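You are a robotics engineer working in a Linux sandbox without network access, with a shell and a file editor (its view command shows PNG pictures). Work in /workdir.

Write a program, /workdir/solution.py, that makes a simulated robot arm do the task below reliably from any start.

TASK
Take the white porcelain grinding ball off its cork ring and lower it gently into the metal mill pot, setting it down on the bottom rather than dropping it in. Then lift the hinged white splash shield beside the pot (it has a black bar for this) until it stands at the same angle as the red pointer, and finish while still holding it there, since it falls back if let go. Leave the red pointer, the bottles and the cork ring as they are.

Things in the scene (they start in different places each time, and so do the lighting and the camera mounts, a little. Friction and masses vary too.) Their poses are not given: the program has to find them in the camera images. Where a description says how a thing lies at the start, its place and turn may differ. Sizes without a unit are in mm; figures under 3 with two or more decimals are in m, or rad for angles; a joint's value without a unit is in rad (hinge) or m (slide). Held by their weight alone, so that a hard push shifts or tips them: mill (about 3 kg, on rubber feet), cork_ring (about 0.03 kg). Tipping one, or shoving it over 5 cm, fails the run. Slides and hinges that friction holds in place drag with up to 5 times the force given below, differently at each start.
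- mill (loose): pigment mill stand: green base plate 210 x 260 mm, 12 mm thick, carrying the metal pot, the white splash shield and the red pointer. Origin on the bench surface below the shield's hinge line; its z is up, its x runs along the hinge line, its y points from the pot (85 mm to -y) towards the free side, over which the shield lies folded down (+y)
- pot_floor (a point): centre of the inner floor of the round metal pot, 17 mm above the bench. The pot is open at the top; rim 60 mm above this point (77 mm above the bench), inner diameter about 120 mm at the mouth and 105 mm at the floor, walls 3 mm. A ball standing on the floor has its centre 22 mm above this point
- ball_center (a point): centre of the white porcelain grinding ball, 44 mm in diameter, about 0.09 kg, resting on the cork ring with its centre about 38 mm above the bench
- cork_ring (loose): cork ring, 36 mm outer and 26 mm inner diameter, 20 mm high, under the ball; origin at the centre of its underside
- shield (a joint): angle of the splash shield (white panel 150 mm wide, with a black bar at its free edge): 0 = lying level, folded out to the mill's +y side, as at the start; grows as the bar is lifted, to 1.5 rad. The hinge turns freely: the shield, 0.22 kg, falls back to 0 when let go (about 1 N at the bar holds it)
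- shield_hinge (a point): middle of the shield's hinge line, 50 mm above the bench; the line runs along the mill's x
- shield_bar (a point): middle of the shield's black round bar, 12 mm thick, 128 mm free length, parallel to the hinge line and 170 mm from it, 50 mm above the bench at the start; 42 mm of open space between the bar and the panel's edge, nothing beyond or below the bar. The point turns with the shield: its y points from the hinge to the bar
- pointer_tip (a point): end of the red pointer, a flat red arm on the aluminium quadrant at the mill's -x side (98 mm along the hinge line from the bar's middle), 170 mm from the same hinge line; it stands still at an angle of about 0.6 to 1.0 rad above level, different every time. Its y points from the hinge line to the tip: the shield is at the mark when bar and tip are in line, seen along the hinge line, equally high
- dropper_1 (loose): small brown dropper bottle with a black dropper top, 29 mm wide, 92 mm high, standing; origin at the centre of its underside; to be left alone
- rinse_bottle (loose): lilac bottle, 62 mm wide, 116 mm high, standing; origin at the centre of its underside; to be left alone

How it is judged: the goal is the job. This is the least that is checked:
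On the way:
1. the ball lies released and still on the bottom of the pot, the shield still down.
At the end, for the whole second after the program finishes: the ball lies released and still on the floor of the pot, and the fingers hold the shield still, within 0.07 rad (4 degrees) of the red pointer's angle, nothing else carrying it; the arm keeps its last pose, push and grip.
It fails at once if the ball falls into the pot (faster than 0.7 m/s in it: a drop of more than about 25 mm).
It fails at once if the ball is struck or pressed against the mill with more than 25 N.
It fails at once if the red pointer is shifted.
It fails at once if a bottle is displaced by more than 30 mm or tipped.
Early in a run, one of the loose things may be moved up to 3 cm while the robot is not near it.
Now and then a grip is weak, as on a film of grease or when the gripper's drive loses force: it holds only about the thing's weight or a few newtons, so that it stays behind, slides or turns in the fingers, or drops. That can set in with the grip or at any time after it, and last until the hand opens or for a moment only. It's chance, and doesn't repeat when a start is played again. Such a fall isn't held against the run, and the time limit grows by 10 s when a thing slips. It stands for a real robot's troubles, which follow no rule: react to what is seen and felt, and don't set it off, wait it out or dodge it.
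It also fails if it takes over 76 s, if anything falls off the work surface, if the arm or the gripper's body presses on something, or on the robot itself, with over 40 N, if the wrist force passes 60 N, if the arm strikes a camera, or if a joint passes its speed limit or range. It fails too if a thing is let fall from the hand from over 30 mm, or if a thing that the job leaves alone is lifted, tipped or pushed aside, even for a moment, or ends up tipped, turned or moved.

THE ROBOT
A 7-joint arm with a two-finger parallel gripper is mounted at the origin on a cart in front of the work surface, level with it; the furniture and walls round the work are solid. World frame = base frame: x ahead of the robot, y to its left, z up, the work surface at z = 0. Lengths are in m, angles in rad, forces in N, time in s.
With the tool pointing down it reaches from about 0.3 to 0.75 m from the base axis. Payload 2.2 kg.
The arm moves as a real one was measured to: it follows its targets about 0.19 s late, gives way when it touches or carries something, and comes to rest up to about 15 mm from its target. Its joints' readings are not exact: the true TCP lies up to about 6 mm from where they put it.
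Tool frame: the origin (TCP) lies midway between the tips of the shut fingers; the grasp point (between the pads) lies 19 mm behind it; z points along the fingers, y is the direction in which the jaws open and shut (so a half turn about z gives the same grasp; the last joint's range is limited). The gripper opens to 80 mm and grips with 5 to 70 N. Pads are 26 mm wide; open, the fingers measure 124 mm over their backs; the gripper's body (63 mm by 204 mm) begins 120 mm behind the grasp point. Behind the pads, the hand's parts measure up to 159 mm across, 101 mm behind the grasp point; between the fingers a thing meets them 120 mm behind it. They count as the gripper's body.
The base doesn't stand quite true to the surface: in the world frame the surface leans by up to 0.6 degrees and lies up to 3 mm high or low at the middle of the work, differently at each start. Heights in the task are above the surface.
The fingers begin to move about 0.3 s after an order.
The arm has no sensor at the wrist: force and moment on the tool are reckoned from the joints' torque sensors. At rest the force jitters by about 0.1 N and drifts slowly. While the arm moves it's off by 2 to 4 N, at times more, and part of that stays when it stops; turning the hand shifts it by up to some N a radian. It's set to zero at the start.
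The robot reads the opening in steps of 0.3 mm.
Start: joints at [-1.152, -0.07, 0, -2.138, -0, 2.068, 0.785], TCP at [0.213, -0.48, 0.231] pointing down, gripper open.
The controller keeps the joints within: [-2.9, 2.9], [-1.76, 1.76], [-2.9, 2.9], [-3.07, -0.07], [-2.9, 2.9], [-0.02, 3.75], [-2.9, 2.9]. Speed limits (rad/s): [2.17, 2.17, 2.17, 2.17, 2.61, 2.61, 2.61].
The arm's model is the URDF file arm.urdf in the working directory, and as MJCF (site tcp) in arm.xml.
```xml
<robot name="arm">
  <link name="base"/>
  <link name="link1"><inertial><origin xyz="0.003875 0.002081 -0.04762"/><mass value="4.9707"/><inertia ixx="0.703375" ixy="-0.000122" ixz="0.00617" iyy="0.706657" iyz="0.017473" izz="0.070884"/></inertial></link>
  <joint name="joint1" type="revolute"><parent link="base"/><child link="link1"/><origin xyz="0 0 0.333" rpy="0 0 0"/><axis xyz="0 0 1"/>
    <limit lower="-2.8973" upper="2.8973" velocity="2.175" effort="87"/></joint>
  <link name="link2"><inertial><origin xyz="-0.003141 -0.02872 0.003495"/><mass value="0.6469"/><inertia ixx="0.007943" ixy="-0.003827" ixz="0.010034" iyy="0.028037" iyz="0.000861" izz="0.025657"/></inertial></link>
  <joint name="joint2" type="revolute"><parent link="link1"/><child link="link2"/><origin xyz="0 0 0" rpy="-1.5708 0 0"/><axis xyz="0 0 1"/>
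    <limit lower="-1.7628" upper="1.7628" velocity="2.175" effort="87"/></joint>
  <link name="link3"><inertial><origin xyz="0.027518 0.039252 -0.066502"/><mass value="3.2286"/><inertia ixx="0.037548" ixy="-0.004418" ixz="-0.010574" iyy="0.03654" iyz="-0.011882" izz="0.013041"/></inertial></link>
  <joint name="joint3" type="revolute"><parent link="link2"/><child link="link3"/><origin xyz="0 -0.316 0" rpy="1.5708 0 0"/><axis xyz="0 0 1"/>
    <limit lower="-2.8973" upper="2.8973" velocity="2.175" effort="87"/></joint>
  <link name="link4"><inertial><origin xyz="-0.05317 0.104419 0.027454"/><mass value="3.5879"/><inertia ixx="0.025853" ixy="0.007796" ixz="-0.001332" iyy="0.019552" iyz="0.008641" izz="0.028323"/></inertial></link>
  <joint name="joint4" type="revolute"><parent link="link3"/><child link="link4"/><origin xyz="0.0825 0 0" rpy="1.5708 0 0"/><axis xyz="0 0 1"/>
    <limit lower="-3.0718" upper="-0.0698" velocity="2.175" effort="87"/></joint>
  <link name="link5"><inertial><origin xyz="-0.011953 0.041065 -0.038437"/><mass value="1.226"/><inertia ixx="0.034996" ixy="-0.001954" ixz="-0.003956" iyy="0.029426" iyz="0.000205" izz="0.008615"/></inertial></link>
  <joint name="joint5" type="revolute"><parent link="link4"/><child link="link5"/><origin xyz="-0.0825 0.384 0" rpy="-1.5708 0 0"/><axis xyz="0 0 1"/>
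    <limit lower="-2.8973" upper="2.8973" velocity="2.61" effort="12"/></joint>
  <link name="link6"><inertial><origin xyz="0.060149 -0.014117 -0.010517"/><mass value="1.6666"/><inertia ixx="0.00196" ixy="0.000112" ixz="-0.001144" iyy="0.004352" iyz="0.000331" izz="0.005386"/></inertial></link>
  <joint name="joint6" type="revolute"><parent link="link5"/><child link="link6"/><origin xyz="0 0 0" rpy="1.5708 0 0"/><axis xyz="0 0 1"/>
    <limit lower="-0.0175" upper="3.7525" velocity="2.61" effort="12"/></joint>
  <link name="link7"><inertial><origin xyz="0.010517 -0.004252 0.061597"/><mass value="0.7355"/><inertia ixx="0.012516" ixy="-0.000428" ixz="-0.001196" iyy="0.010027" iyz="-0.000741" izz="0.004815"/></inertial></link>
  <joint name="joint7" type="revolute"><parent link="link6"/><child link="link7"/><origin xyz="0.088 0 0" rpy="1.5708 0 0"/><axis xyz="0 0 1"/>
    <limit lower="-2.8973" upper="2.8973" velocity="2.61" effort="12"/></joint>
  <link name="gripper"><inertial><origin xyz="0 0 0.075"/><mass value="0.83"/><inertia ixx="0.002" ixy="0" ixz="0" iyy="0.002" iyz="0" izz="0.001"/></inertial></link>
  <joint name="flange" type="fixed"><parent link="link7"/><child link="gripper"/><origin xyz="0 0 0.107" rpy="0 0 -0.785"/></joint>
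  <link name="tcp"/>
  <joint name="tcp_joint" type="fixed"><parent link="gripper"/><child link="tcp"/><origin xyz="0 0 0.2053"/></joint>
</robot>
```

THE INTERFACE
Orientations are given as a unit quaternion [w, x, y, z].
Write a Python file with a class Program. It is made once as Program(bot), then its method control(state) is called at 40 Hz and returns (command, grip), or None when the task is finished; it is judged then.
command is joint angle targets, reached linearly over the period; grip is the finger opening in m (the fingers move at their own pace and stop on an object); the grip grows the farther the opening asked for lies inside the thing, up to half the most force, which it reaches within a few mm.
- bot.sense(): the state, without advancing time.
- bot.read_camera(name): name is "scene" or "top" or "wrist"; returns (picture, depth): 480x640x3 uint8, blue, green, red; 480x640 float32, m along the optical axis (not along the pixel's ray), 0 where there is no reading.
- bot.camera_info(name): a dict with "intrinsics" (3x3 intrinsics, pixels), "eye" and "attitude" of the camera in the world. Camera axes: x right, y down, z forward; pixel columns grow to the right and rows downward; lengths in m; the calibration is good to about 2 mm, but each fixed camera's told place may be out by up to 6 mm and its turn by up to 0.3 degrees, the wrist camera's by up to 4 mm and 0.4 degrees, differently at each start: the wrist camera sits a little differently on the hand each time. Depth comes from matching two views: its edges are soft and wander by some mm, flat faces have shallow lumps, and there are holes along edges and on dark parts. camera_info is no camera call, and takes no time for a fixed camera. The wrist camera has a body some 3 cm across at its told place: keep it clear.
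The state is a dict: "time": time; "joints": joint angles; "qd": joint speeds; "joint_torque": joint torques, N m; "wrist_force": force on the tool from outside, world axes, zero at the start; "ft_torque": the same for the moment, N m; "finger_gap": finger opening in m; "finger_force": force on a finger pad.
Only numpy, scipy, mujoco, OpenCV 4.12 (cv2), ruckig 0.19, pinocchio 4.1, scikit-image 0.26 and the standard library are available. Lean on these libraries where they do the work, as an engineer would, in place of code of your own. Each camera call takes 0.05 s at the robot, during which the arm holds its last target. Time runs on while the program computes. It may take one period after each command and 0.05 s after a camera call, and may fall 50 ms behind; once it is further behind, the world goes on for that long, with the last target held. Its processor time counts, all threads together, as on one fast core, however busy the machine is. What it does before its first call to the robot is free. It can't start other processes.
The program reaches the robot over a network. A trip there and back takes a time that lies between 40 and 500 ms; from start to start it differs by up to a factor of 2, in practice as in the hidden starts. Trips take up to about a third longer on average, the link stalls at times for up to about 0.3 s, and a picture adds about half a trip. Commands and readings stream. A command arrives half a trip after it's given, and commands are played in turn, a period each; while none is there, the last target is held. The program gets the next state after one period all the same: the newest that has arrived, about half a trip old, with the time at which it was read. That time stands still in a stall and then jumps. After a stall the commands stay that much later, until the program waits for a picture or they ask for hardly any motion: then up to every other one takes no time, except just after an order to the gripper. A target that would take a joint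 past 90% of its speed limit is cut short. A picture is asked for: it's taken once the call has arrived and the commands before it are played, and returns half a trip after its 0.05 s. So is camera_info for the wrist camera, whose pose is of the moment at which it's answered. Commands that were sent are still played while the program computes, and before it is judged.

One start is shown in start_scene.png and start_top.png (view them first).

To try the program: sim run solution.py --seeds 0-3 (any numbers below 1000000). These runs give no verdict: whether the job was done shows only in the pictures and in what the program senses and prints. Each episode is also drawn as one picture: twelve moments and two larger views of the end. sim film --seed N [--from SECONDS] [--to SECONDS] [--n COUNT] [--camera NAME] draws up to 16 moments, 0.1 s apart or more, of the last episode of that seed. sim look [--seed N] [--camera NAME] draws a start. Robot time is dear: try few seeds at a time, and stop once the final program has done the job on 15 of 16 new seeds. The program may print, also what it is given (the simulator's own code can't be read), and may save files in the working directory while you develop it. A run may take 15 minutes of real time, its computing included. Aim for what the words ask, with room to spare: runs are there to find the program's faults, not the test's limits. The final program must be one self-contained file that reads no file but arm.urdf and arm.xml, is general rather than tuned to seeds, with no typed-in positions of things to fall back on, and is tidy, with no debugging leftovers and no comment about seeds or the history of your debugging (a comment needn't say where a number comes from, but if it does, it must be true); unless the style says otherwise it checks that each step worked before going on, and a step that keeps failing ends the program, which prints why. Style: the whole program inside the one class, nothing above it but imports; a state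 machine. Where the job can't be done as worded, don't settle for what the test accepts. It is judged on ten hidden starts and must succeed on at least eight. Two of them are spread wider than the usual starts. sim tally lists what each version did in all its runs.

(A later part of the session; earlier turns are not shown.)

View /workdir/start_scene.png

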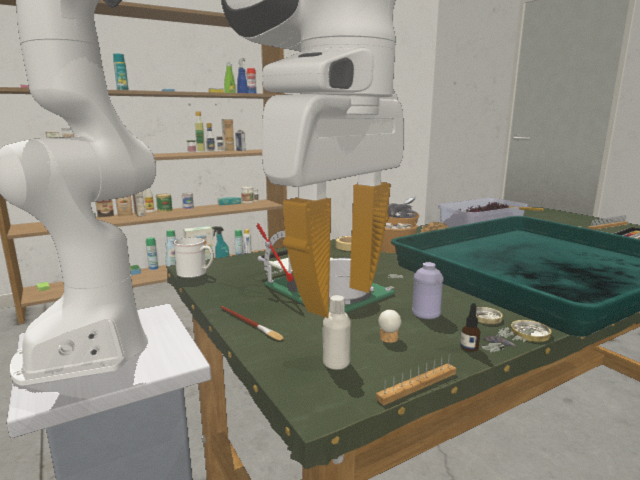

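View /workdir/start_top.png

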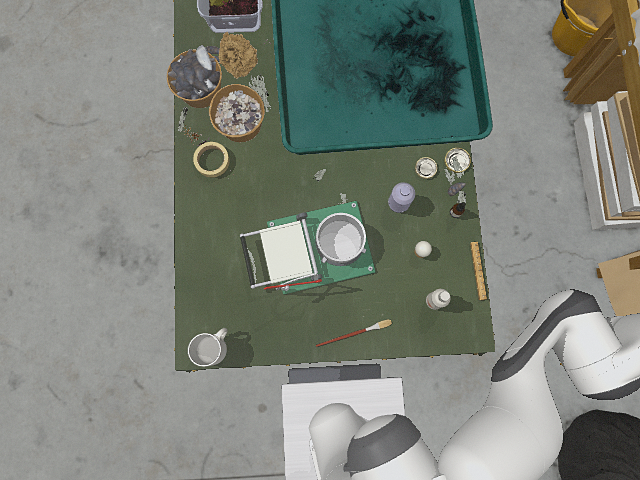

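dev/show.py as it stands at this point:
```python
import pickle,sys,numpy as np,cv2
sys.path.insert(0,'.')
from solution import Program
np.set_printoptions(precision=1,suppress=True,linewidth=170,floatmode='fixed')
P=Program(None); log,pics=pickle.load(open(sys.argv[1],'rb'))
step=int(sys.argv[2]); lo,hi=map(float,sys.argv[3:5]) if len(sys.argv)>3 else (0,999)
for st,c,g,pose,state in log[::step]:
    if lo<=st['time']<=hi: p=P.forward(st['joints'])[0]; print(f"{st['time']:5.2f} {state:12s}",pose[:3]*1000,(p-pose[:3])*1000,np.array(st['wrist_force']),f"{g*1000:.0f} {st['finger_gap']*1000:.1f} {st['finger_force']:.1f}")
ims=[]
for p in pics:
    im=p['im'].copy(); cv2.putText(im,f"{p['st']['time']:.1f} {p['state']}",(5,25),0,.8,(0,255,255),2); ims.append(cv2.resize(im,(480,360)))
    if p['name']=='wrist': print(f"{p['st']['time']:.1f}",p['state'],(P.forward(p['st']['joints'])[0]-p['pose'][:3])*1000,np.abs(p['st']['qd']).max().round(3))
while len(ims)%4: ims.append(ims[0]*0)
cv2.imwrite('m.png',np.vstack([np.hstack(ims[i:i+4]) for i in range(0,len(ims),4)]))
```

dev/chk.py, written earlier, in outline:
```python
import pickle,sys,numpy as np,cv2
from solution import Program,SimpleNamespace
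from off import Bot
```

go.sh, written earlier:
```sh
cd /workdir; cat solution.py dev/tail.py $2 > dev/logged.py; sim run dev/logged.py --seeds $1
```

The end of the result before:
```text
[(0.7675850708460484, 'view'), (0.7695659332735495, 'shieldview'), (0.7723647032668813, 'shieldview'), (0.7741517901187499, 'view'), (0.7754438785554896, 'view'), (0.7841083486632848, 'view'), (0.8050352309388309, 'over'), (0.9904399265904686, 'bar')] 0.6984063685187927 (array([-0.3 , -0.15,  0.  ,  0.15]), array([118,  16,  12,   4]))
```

```bash
cd /workdir; bash dev/go.sh 104; f=$(ls -t dev/run_*.pkl | head -1); python3 dev/show.py $f 8 20 26 | awk 'NF>8' | grep approach_bar;  python3 dev/chk.py $f
```

```text
seed 104: ran (35.78 s, 0.38 s of it while the program computed)
  peaks (forces smoothed over 0.04 s; joint_speed as a share of its limit): {'wrist_N': 3.29, 'joint_speed': 0.39}
  printed:
      3.1 s  find_ball: ball at [ 0.553 -0.137  0.037], 20 mm of room
      9.3 s  test_lift: the grip on the ball gives way
     19.7 s  set_down: released on the floor, which stopped the ball 5.7 mm short
     22.7 s  check_ball: the ball lies still in the pot
     25.2 s  find_shield: the pointer stands at 0.936 rad
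     34.0 s  align_shield: holding the shield at 0.933 rad, the bar 23 mm deep
    dev/run_23506_22966.pkl
seed 104 drawn, picture: /workdir/pics/film_21_104.png
1 run
25.40 approach_bar [497.4 267.3 284.6] [-3.8 -1.4  6.8] [-0.8  1.5 -0.2] 36 80.1 0.0
25.60 approach_bar [516.6 273.1 251.3] [-22.3  -7.1  38.8] [-0.3  1.0  1.1] 36 80.1 0.0
25.80 approach_bar [540.7 280.2 209.5] [-33.0 -10.6  57.6] [-2.3 -0.3  0.9] 36 73.7 0.0
26.00 approach_bar [564.9 287.4 167.7] [-32.4 -10.3  56.6] [0.3 0.5 0.0] 36 54.5 0.0
dev/run_23506_22966.pkl mount [-0.  -0.1  0.3] pics 20
  ball in tool [  0.   -0.1 -16.6] height 37.13920746306767 b-b0 [-0.1  0.4  0. ]
  ring - ball start [3.2 0.6] 19.4
  ball - floor [ 0.5 -0.5 21.7]
  pointer: used 0.936 line 0.918 tip-corner 0.899 rmax 168 x -98 n 327 lean 0.004
  shield: used 0.933 panel plane 0.912 n 2681 offset 2.0
```

```bash
cd /workdir; f=$(ls -t dev/run_*.pkl | head -1); python3 dev/show.py $f 4 7.2 12.6 | awk 'NF>8' | cut -c1-120 | head -40; cat > dev/ring.py <<'E'
import sys; sys.path.insert(0,'dev')
from chk import *
for f in sys.argv[1:]:
  log,pics=pickle.load(open(f,'rb')); P=Program(Bot())
  for p in pics:
    if p['state'] in('test_lift','grasp_ball'): v=view(P,p); b=P.locate_ball(v,v.tcp,.06); print(p['state'],b*1000,P.to_tool(v,b)*1000)
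  v=view(P,pics[0]); P.bench=P.fit_bench(v); P.mill=P.locate_mill(v); g=P.spot_ball(v); z0=P.bench@np.r_[g[:2],1]
  on=lambda v,z:(v.eye+v.rays*((z0+z-v.eye[2])/v.rays[...,2:]))[...,:2]
  X=on(v,.038); near=np.linalg.norm(X-g[:2],axis=2)<.035; w=v.image[...,0].astype(float); m=near&(w>np.median(w[near&(w<np.percentile(w[near],40))])+45); b=np.array(cv2.minEnclosingCircle((X[m]*1000).astype('f4'))[0])
  v=view(P,pics[-2]); X=on(v,.012); m=(np.linalg.norm(X-g[:2],axis=2)<.04)&(v.image[...,2].astype(int)-v.image[...,1]>12); print(' ring-ball (top camera)',np.array(cv2.minEnclosingCircle((X[m]*1000).astype('f4'))[0])-b)
E
python3 dev/ring.py $f dev/run_23329*
```

```text
 7.29 grasp_ball   [ 551.7 -135.8   21.6] [-0.2  0.7  1.0] [-0.5  2.2  1.7] 30 52.9 0.0
 7.40 grasp_ball   [ 551.7 -135.8   21.6] [-0.2  0.7  1.0] [-0.6  2.1  1.9] 30 41.9 3.2
 7.50 grasp_ball   [ 551.7 -135.8   21.6] [-0.2  0.7  1.0] [-0.9  2.3  1.6] 30 40.0 35.0
 7.58 test_lift    [ 551.7 -135.8   21.7] [-0.2  0.7  0.9] [-0.6  2.4  1.7] 30 38.7 35.8
 7.68 test_lift    [ 551.7 -135.8   22.5] [-0.2  0.7  0.1] [-0.7  2.3  1.7] 30 42.2 2.4
 7.78 test_lift    [ 551.7 -135.8   24.7] [-0.2  0.7 -2.1] [-0.6  2.2  1.4] 30 42.5 2.0
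 7.89 test_lift    [ 551.7 -135.8   26.9] [-0.1  0.7 -3.7] [-0.4  2.5  1.0] 30 42.5 2.0
 7.99 test_lift    [ 551.7 -135.8   27.6] [-0.1  0.7 -2.4] [0.4 0.6 0.0] 30 42.5 2.0
 8.10 test_lift    [ 551.7 -135.8   27.6] [-0.0  0.7  0.2] [-0.4  0.7 -0.6] 30 42.5 2.0
 8.19 test_lift    [ 551.7 -135.8   27.6] [0.1 0.6 1.2] [ 0.4  0.8 -0.8] 30 42.5 2.0
 8.49 test_lift    [ 551.7 -135.8   27.6] [0.2 0.6 1.5] [-0.1  1.0 -0.6] 30 42.5 2.0
 8.60 test_lift    [ 551.7 -135.8   27.5] [0.2 0.6 1.6] [-0.1  1.0 -0.9] 30 42.5 2.0
 8.70 test_lift    [ 551.7 -135.8   27.5] [0.2 0.6 1.6] [ 0.1  1.0 -0.9] 66 42.5 2.0
 8.80 test_lift    [ 551.7 -135.8   27.5] [0.2 0.6 1.6] [-0.2  0.9 -0.8] 66 42.5 2.0
 8.91 test_lift    [ 551.7 -135.8   27.5] [0.2 0.6 1.5] [ 0.2  1.2 -0.7] 66 42.5 2.0
 9.00 test_lift    [ 551.7 -135.8   27.5] [0.1 0.6 1.5] [-0.1  0.9 -0.5] 66 42.5 2.0
 9.10 test_lift    [ 551.7 -135.8   27.5] [0.1 0.6 1.5] [-0.1  0.8 -0.6] 66 44.1 0.0
 9.20 test_lift    [ 551.7 -135.8   27.5] [0.1 0.6 1.4] [ 0.0  0.6 -0.3] 66 52.3 0.0
 9.30 test_lift    [ 551.7 -135.8   27.5] [0.1 0.6 1.4] [-0.1  0.6 -0.3] 66 62.2 0.0
 9.40 grasp_ball   [ 551.7 -135.8   27.5] [0.1 0.6 1.3] [-0.1  0.5 -0.3] 66 65.4 0.0
 9.48 grasp_ball   [ 551.7 -135.8   27.5] [0.1 0.7 1.3] [-0.1  0.4 -0.3] 66 65.9 0.0
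 9.83 grasp_ball   [ 551.7 -135.8   27.3] [0.0 0.6 1.5] [-0.2  0.4 -0.3] 66 65.9 0.0
 9.92 grasp_ball   [ 551.7 -135.7   25.4] [0.0 0.6 3.4] [-0.1  0.3 -0.4] 66 65.9 0.0
10.04 grasp_ball   [ 551.7 -135.6   22.2] [-0.0  0.5  6.5] [-0.5  0.5  0.0] 66 65.9 0.0
10.13 grasp_ball   [ 551.7 -135.5   20.4] [-0.0  0.4  6.7] [-0.3  0.5  1.4] 66 65.9 0.0
10.22 grasp_ball   [ 551.7 -135.5   20.2] [-0.0  0.4  3.8] [ 1.7  0.3 -0.6] 66 65.9 0.0
10.33 grasp_ball   [ 551.7 -135.5   20.2] [-0.1  0.6  1.0] [-0.0  1.4  0.3] 66 65.9 0.0
10.43 grasp_ball   [ 551.7 -135.5   20.2] [-0.0  0.6  0.8] [0.8 1.0 0.9] 30 65.9 0.0
10.73 grasp_ball   [ 551.7 -135.5   20.2] [-0.0  0.7  0.8] [0.7 1.3 1.0] 30 65.9 0.0
10.83 grasp_ball   [ 551.7 -135.5   20.2] [0.0 0.7 0.8] [0.7 1.2 0.8] 30 65.9 0.0
10.94 grasp_ball   [ 551.7 -135.5   20.2] [-0.0  0.7  0.8] [0.7 1.3 0.7] 30 65.9 0.0
11.03 grasp_ball   [ 551.7 -135.5   20.2] [0.0 0.7 0.8] [0.7 1.3 0.7] 30 65.9 0.0
11.12 grasp_ball   [ 551.7 -135.5   20.2] [0.0 0.7 0.8] [0.6 1.3 0.7] 30 60.6 0.0
11.24 grasp_ball   [ 551.7 -135.5   20.2] [0.0 0.7 0.8] [0.4 1.2 0.6] 30 49.4 0.0
11.34 grasp_ball   [ 551.7 -135.5   20.2] [-0.0  0.7  0.8] [0.5 0.5 0.5] 30 39.8 21.4
11.43 grasp_ball   [ 551.7 -135.5   20.2] [-0.0  0.7  0.8] [0.2 0.9 0.5] 30 38.2 35.0
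11.53 test_lift    [ 551.7 -135.5   20.3] [0.0 0.7 0.7] [0.3 1.1 0.4] 30 38.2 35.0
11.64 test_lift    [ 551.7 -135.5   21.6] [ 0.0  0.7 -0.6] [0.3 0.9 0.5] 30 38.2 35.0
11.74 test_lift    [ 551.7 -135.5   23.9] [ 0.0  0.7 -2.9] [ 0.0  1.0 -0.1] 30 38.2 35.0
11.83 test_lift    [ 551.7 -135.5   25.8] [-0.0  0.7 -4.0] [-0.2  2.2 -0.3] 30 38.2 35.0
grasp_ball [ 551.8 -135.1   37.5] [-1.8 -0.8 29.8]
grasp_ball [ 551.8 -134.6   37.5] [  0.3  -0.5 -14.9]
test_lift [ 551.7 -135.    37.7] [-0.1 -0.1 -8.7]
grasp_ball [ 551.8 -134.9   37.5] [ 0.1 -0.2 -8.7]
grasp_ball [ 551.9 -134.8   37.5] [  0.1  -0.1 -16.5]
test_lift [ 551.6 -134.8   42.5] [  0.1   0.  -16.5]
 ring-ball (top camera) [-0.8  0.3]
grasp_ball [ 552.  -135.2   37.4] [-1.2 -0.8 29.9]
grasp_ball [ 551.8 -134.5   37.5] [  0.2  -0.7 -15.1]
test_lift [ 551.8 -135.1   42.4] [  0.2  -0.2 -15. ]
 ring-ball (top camera) [-0.8  0.3]
```

```bash
cd /workdir; md5sum solution.py; sim run solution.py --seeds 200-207
```

```text
8e12510f5d192b8480328057c797dee3  solution.py
seed 200: ran (32.24 s, 0.48 s of it while the program computed)
  peaks (forces smoothed over 0.04 s; joint_speed as a share of its limit): {'wrist_N': 3.29, 'joint_speed': 0.6}
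  printed:
      3.0 s  find_ball: ball at [ 0.591 -0.227  0.044], 20 mm of room
     17.0 s  set_down: released on the floor, which stopped the ball 5.2 mm short
     20.0 s  check_ball: the ball lies still in the pot
     22.5 s  find_shield: the pointer stands at 0.809 rad
     30.9 s  align_shield: holding the shield at 0.808 rad, the bar 22 mm deep
seed 201: ran (32.82 s, 0.31 s of it while the program computed)
  peaks (forces smoothed over 0.04 s; joint_speed as a share of its limit): {'wrist_N': 4.33, 'joint_speed': 0.54}
  printed:
      2.7 s  find_ball: ball at [ 0.5   -0.29   0.037], 20 mm of room
     17.1 s  set_down: released on the floor, which stopped the ball 4.7 mm short
     19.9 s  check_ball: the ball lies still in the pot
     22.5 s  find_shield: the pointer stands at 0.698 rad
     31.5 s  align_shield: holding the shield at 0.697 rad, the bar 22 mm deep
seed 202: ran (31.69 s, 0.28 s of it while the program computed)
  peaks (forces smoothed over 0.04 s; joint_speed as a share of its limit): {'wrist_N': 3.72, 'joint_speed': 0.47}
  printed:
      2.9 s  find_ball: ball at [ 0.445 -0.148  0.039], 20 mm of room
     15.6 s  set_down: released on the floor, which stopped the ball 5.2 mm short
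     18.4 s  check_ball: the ball lies still in the pot
     20.9 s  find_shield: the pointer stands at 0.990 rad
     30.4 s  align_shield: holding the shield at 0.993 rad, the bar 20 mm deep
seed 203: ran (32.03 s, 0.26 s of it while the program computed)
  peaks (forces smoothed over 0.04 s; joint_speed as a share of its limit): {'wrist_N': 3.53, 'joint_speed': 0.38}
  printed:
      2.7 s  find_ball: ball at [ 0.528 -0.269  0.044], 20 mm of room
     16.5 s  set_down: released on the floor, which stopped the ball 5.5 mm short
     19.5 s  check_ball: the ball lies still in the pot
     22.0 s  find_shield: the pointer stands at 0.894 rad
     30.7 s  align_shield: holding the shield at 0.892 rad, the bar 21 mm deep
seed 204: ran (31.58 s, 0.58 s of it while the program computed)
  peaks (forces smoothed over 0.04 s; joint_speed as a share of its limit): {'wrist_N': 2.91, 'joint_speed': 0.47}
  printed:
      2.8 s  find_ball: ball at [ 0.5   -0.294  0.04 ], 20 mm of room
     16.4 s  set_down: released on the floor, which stopped the ball 5.2 mm short
     19.4 s  check_ball: the ball lies still in the pot
     22.0 s  find_shield: the pointer stands at 0.836 rad
     30.2 s  align_shield: holding the shield at 0.835 rad, the bar 23 mm deep
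seed 205: ran (31.97 s, 0.58 s of it while the program computed)
  peaks (forces smoothed over 0.04 s; joint_speed as a share of its limit): {'wrist_N': 3.69, 'joint_speed': 0.4}
  printed:
      2.9 s  find_ball: ball at [ 0.429 -0.221  0.039], 20 mm of room
     16.4 s  set_down: released on the floor, which stopped the ball 5.4 mm short
     19.4 s  check_ball: the ball lies still in the pot
     22.0 s  find_shield: the pointer stands at 0.871 rad
     30.6 s  align_shield: holding the shield at 0.870 rad, the bar 21 mm deep
seed 206: ran (30.98 s, 0.66 s of it while the program computed)
  peaks (forces smoothed over 0.04 s; joint_speed as a share of its limit): {'wrist_N': 3.41, 'joint_speed': 0.47}
  printed:
      2.6 s  find_ball: ball at [ 0.462 -0.301  0.038], 20 mm of room
     16.2 s  set_down: released on the floor, which stopped the ball 5.4 mm short
     19.1 s  check_ball: the ball lies still in the pot
     21.6 s  find_shield: the pointer stands at 0.769 rad
     29.6 s  align_shield: holding the shield at 0.767 rad, the bar 23 mm deep
seed 207: ran (32.8 s, 0.61 s of it while the program computed)
  peaks (forces smoothed over 0.04 s; joint_speed as a share of its limit): {'wrist_N': 4.45, 'joint_speed': 0.35}
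  printed:
      2.8 s  find_ball: ball at [ 0.506 -0.24   0.043], 20 mm of room
     16.9 s  set_down: released on the floor, which stopped the ball 4.6 mm short
     19.9 s  check_ball: the ball lies still in the pot
     22.4 s  find_shield: the pointer stands at 0.652 rad
     31.4 s  align_shield: holding the shield at 0.650 rad, the bar 22 mm deep
seed 200 drawn, picture: /workdir/pics/film_29_200.png
seed 201 drawn, picture: /workdir/pics/film_29_201.png
seed 202 drawn, picture: /workdir/pics/film_29_202.png
seed 203 drawn, picture: /workdir/pics/film_29_203.png
seed 204 drawn, picture: /workdir/pics/film_29_204.png
seed 205 drawn, picture: /workdir/pics/film_29_205.png
seed 206 drawn, picture: /workdir/pics/film_29_206.png
seed 207 drawn, picture: /workdir/pics/film_29_207.png
8 run
```

```bash
cd /workdir; sim run solution.py --seeds 208-215; python3 - <<'E'
import cv2,glob,numpy as np
for name,rng in(('m.png',range(200,208)),('w0.png',range(208,216))):
    t=[]
    for s in rng:
        im=cv2.imread(glob.glob(f'pics/film_*_{s}.png')[0]); a=im[675:,:600]; b=cv2.resize(im[675+90:675+350,600+150:600+500],(600,450)); c=cv2.resize(im[450+50:450+190,900+80:900+260],(600,450))
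        r=cv2.resize(np.hstack([a,b,c]),(960,240),interpolation=cv2.INTER_AREA); cv2.putText(r,str(s),(5,230),0,.8,(0,255,255),2); t.append(r)
    cv2.imwrite(name,np.vstack([np.hstack(t[i:i+2]) for i in range(0,8,2)]))
E
```

View /workdir/m.png

View /workdir/w0.png

```text
seed 208: ran (31.57 s, 0.24 s of it while the program computed)
  peaks (forces smoothed over 0.04 s; joint_speed as a share of its limit): {'wrist_N': 2.91, 'joint_speed': 0.6}
  printed:
      3.1 s  find_ball: ball at [ 0.628 -0.133  0.041], 20 mm of room
     16.1 s  set_down: released on the floor, which stopped the ball 5.5 mm short
     19.0 s  check_ball: the ball lies still in the pot
     21.5 s  find_shield: the pointer stands at 0.647 rad
     30.2 s  align_shield: holding the shield at 0.645 rad, the bar 22 mm deep
seed 209: ran (31.33 s, 0.43 s of it while the program computed)
  peaks (forces smoothed over 0.04 s; joint_speed as a share of its limit): {'wrist_N': 3.82, 'joint_speed': 0.36}
  printed:
      3.0 s  find_ball: ball at [ 0.503 -0.161  0.044], 20 mm of room
     16.4 s  set_down: released on the floor, which stopped the ball 5.3 mm short
     19.4 s  check_ball: the ball lies still in the pot
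     21.9 s  find_shield: the pointer stands at 0.613 rad
     30.0 s  align_shield: holding the shield at 0.620 rad, the bar 23 mm deep
seed 210: ran (32.47 s, 0.4 s of it while the program computed)
  peaks (forces smoothed over 0.04 s; joint_speed as a share of its limit): {'wrist_N': 3.61, 'joint_speed': 0.38}
  printed:
      2.8 s  find_ball: ball at [ 0.528 -0.31   0.043], 20 mm of room
     16.7 s  set_down: released on the floor, which stopped the ball 5.2 mm short
     19.8 s  check_ball: the ball lies still in the pot
     22.3 s  find_shield: the pointer stands at 0.998 rad
     31.1 s  align_shield: holding the shield at 0.997 rad, the bar 21 mm deep
seed 211: ran (32.61 s, 0.51 s of it while the program computed)
  peaks (forces smoothed over 0.04 s; joint_speed as a share of its limit): {'wrist_N': 4.4, 'joint_speed': 0.47}
  printed:
      2.9 s  find_ball: ball at [ 0.414 -0.186  0.041], 20 mm of room
     15.9 s  set_down: released on the floor, which stopped the ball 4.9 mm short
     18.9 s  check_ball: the ball lies still in the pot
     21.5 s  find_shield: the pointer stands at 1.003 rad
     31.3 s  align_shield: holding the shield at 1.006 rad, the bar 21 mm deep
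seed 212: ran (31.22 s, 0.31 s of it while the program computed)
  peaks (forces smoothed over 0.04 s; joint_speed as a share of its limit): {'wrist_N': 4.53, 'joint_speed': 0.54}
  printed:
      2.7 s  find_ball: ball at [ 0.448 -0.266  0.043], 20 mm of room
     15.9 s  set_down: released on the floor, which stopped the ball 5.5 mm short
     19.0 s  check_ball: the ball lies still in the pot
     21.5 s  find_shield: the pointer stands at 0.768 rad
     29.9 s  align_shield: holding the shield at 0.767 rad, the bar 21 mm deep
seed 213: ran (30.46 s, 0.27 s of it while the program computed)
  peaks (forces smoothed over 0.04 s; joint_speed as a share of its limit): {'wrist_N': 3.39, 'joint_speed': 0.34}
  printed:
      3.1 s  find_ball: ball at [ 0.578 -0.108  0.042], 20 mm of room
     15.3 s  set_down: released on the floor, which stopped the ball 5.5 mm short
     18.1 s  check_ball: the ball lies still in the pot
     20.6 s  find_shield: the pointer stands at 0.960 rad
     29.1 s  align_shield: holding the shield at 0.958 rad, the bar 21 mm deep
seed 214: ran (32.57 s, 0.39 s of it while the program computed)
  peaks (forces smoothed over 0.04 s; joint_speed as a share of its limit): {'wrist_N': 4.01, 'joint_speed': 0.47}
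  printed:
      2.9 s  find_ball: ball at [ 0.475 -0.157  0.039], 20 mm of room
     16.3 s  set_down: released on the floor, which stopped the ball 5.5 mm short
     19.1 s  check_ball: the ball lies still in the pot
     21.8 s  find_shield: the pointer stands at 0.926 rad
     31.2 s  align_shield: holding the shield at 0.926 rad, the bar 21 mm deep
seed 215: ran (31.86 s, 0.42 s of it while the program computed)
  peaks (forces smoothed over 0.04 s; joint_speed as a share of its limit): {'wrist_N': 3.49, 'joint_speed': 0.61}
  printed:
      2.5 s  find_ball: ball at [ 0.492 -0.317  0.043], 20 mm of room
     16.1 s  set_down: released on the floor, which stopped the ball 5.1 mm short
     18.9 s  check_ball: the ball lies still in the pot
     21.4 s  find_shield: the pointer stands at 0.939 rad
     30.5 s  align_shield: holding the shield at 0.939 rad, the bar 20 mm deep
seed 208 drawn, picture: /workdir/pics/film_37_208.png
seed 209 drawn, picture: /workdir/pics/film_37_209.png
seed 210 drawn, picture: /workdir/pics/film_37_210.png
seed 211 drawn, picture: /workdir/pics/film_37_211.png
seed 212 drawn, picture: /workdir/pics/film_37_212.png
seed 213 drawn, picture: /workdir/pics/film_37_213.png
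seed 214 drawn, picture: /workdir/pics/film_37_214.png
seed 215 drawn, picture: /workdir/pics/film_37_215.png
8 run
```

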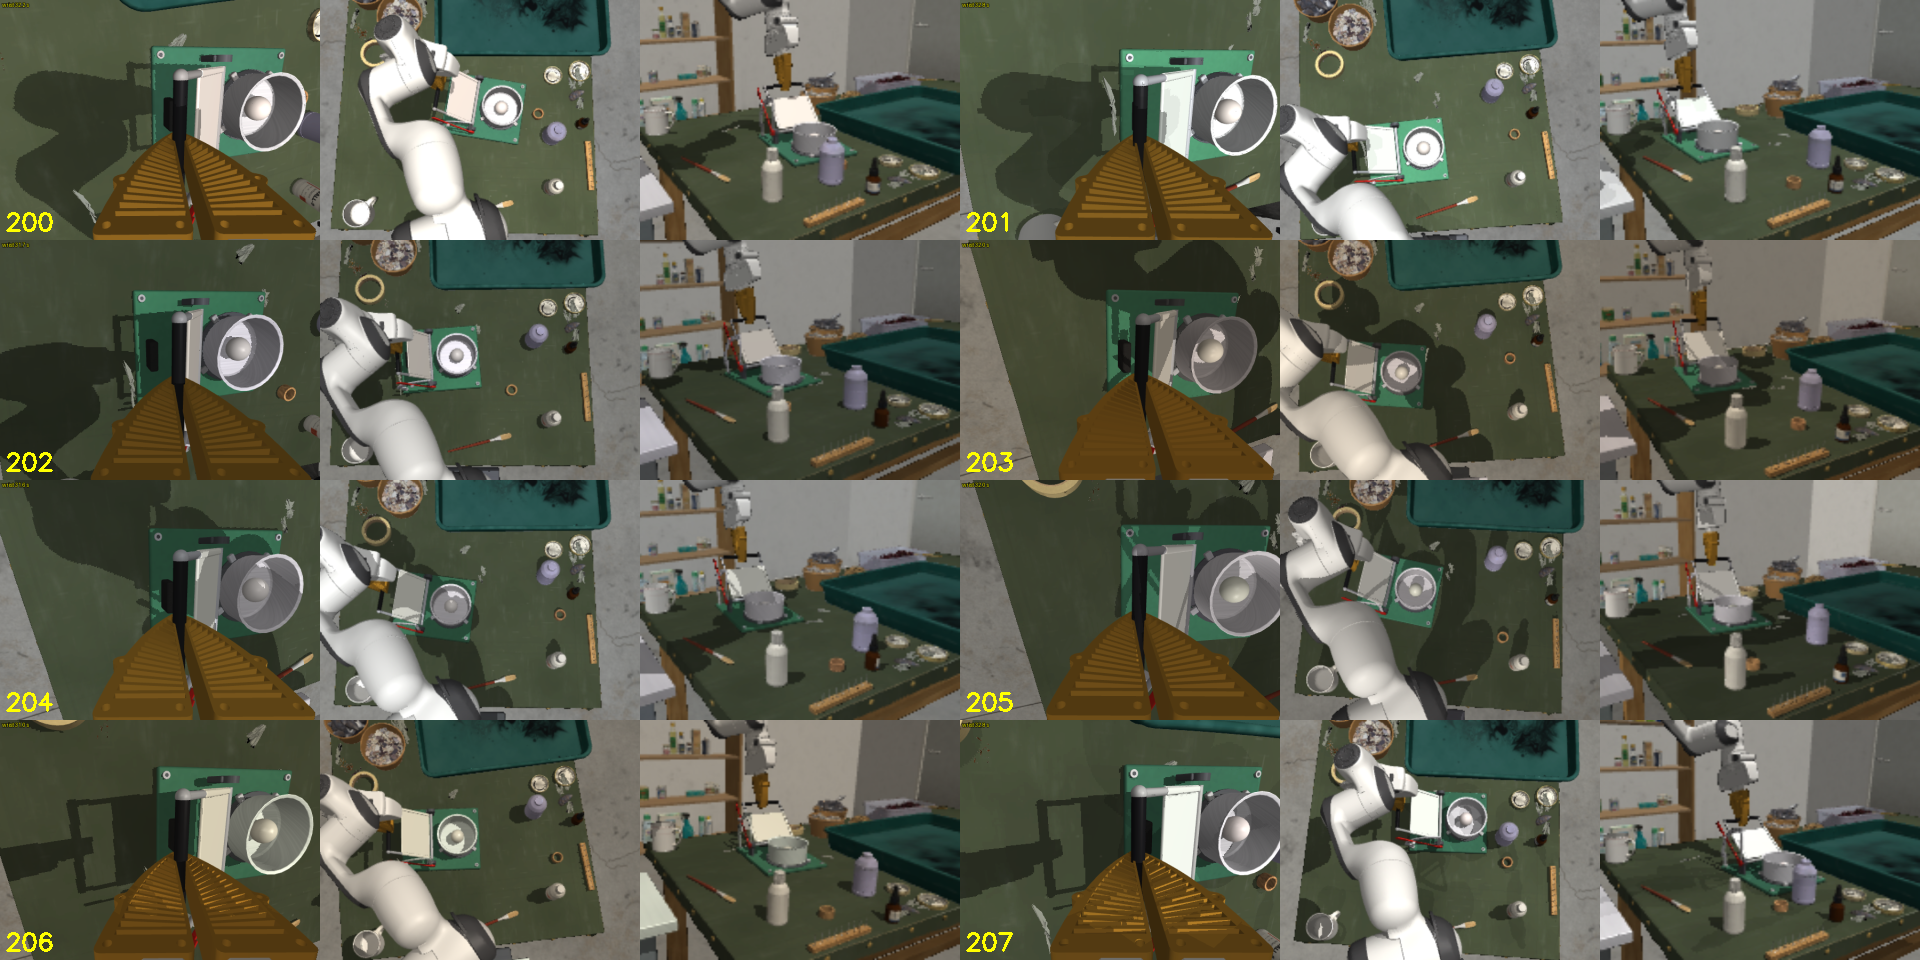

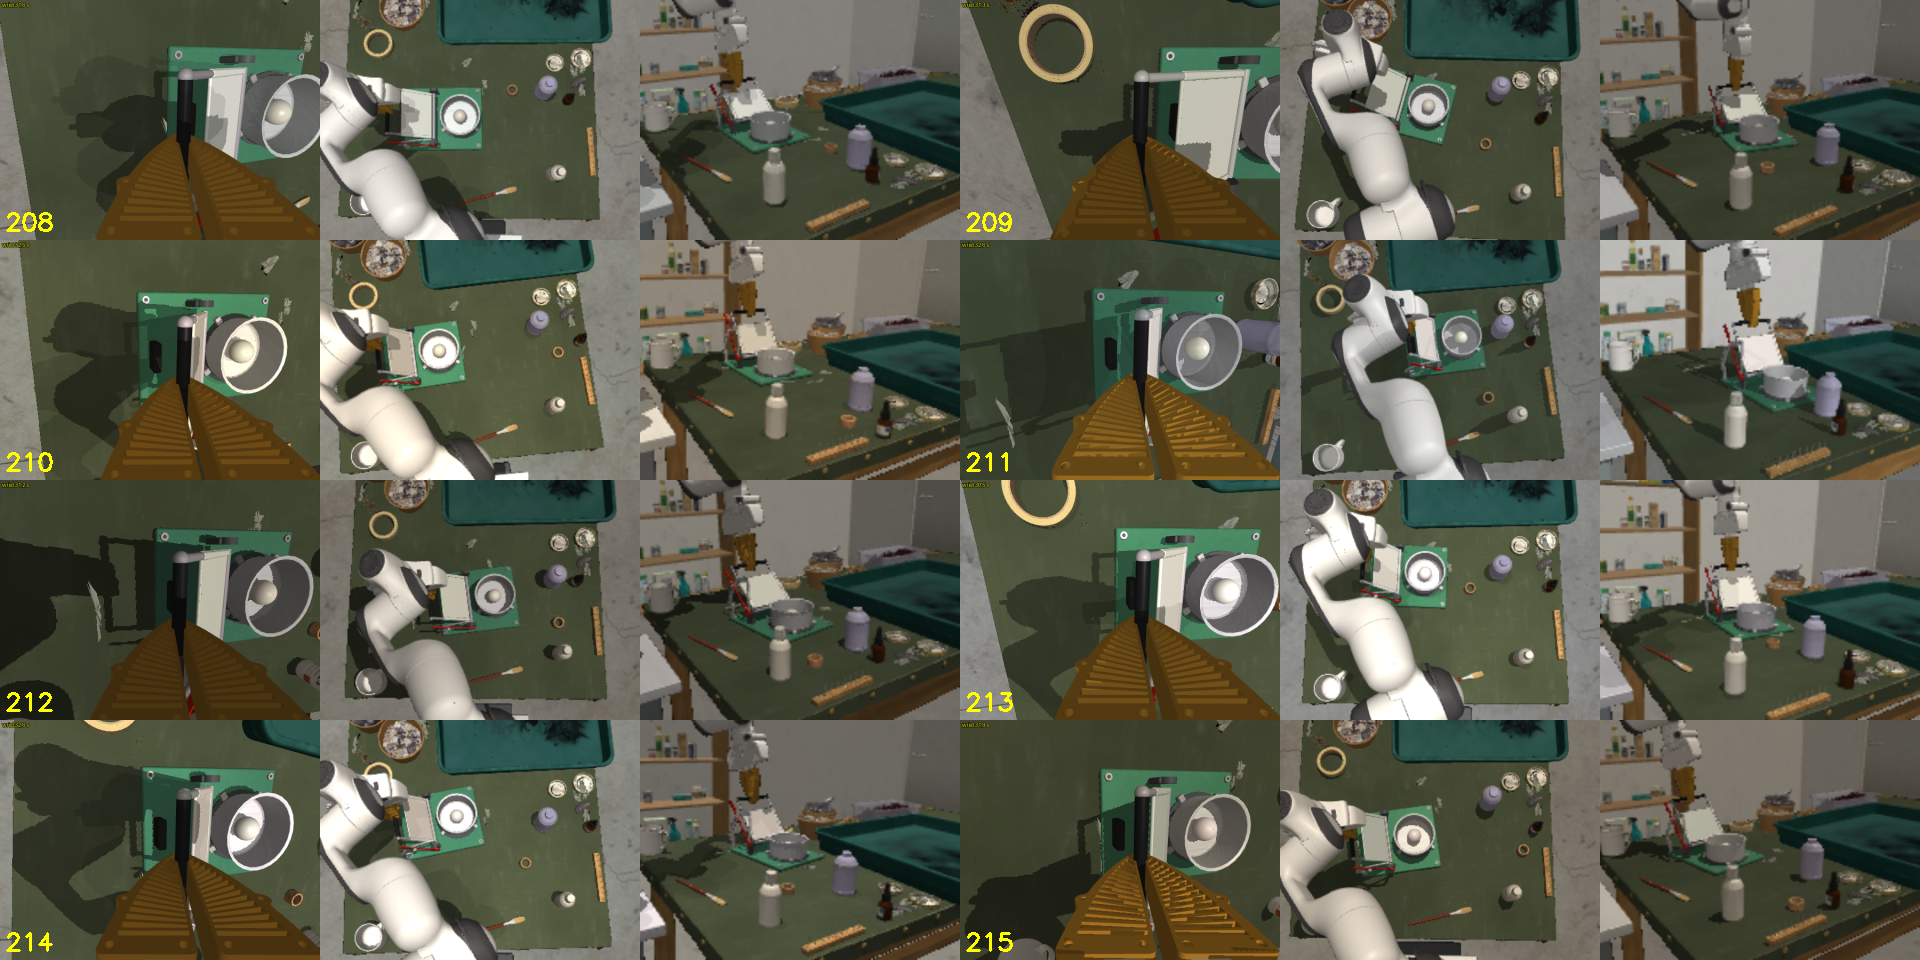

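```bash
cd /workdir; python3 - <<'E'
import re,ast
s=open('solution.py').read(); t=ast.parse(s)
print([type(n).__name__ for n in t.body])
names=set(re.findall(r'def (\w+)',s))|set(re.findall(r'\b[A-Z][A-Z_]{3,}\b',s))
print('used once:',[n for n in names if len(re.findall(r'\b'+n+r'\b',s))<2]); print(re.findall(r'(?i)seed|debug|open\(',s),len(s.splitlines()))
E
md5sum solution.py; rm -f m.png w0.png w1.png; sim tally
```

```text
['ImportFrom', 'Import', 'Import', 'Import', 'Import', 'ImportFrom', 'ImportFrom', 'ImportFrom', 'ClassDef']
used once: ['TM_CCOEFF_NORMED', 'CC_STAT_AREA', 'MORPH_CLOSE', '__init__']
[] 966
8e12510f5d192b8480328057c797dee3  solution.py
version 1, dev/probe.py: 2 runs, on seeds 1-2; peak wrist force 1 N, highest fall 0 mm, largest shift of a thing to be left alone 0 mm
version 2, dev/probe2.py: 1 runs, on seeds 3; peak wrist force 3 N, highest fall 0 mm, largest shift of a thing to be left alone 0 mm
version 3, dev/logged.py: 1 runs, on seeds 1; peak wrist force 4 N, highest fall 0 mm, largest shift of a thing to be left alone 0 mm
version 4, dev/logged.py: 5 runs, on seeds 2-6; peak wrist force 5 N, highest fall 0 mm, largest shift of a thing to be left alone 1 mm
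version 5, dev/logged.py: 2 runs, on seeds 7-8; peak wrist force 6 N, highest fall 57 mm, largest shift of a thing to be left alone 0 mm
version 6, dev/logged.py: 1 runs, on seeds 7; peak wrist force 2 N, highest fall 52 mm, largest shift of a thing to be left alone 1 mm
version 7, dev/logged.py: 1 runs, on seeds 7; peak wrist force 10 N, highest fall 45 mm, largest shift of a thing to be left alone 50 mm
version 8, solution.py: 6 runs, on seeds 100-105; peak wrist force 11 N, highest fall 0 mm, largest shift of a thing to be left alone 1 mm
version 9, dev/logged.py: 1 runs, on seeds 104; peak wrist force 11 N, highest fall 0 mm, largest shift of a thing to be left alone 0 mm
version 10, dev/logged.py: 1 runs, on seeds 104; peak wrist force 3 N, highest fall 0 mm, largest shift of a thing to be left alone 0 mm
version 11, solution.py as it stands: 16 runs, on seeds 200-215; peak wrist force 4 N, highest fall 0 mm, largest shift of a thing to be left alone 0 mm
```

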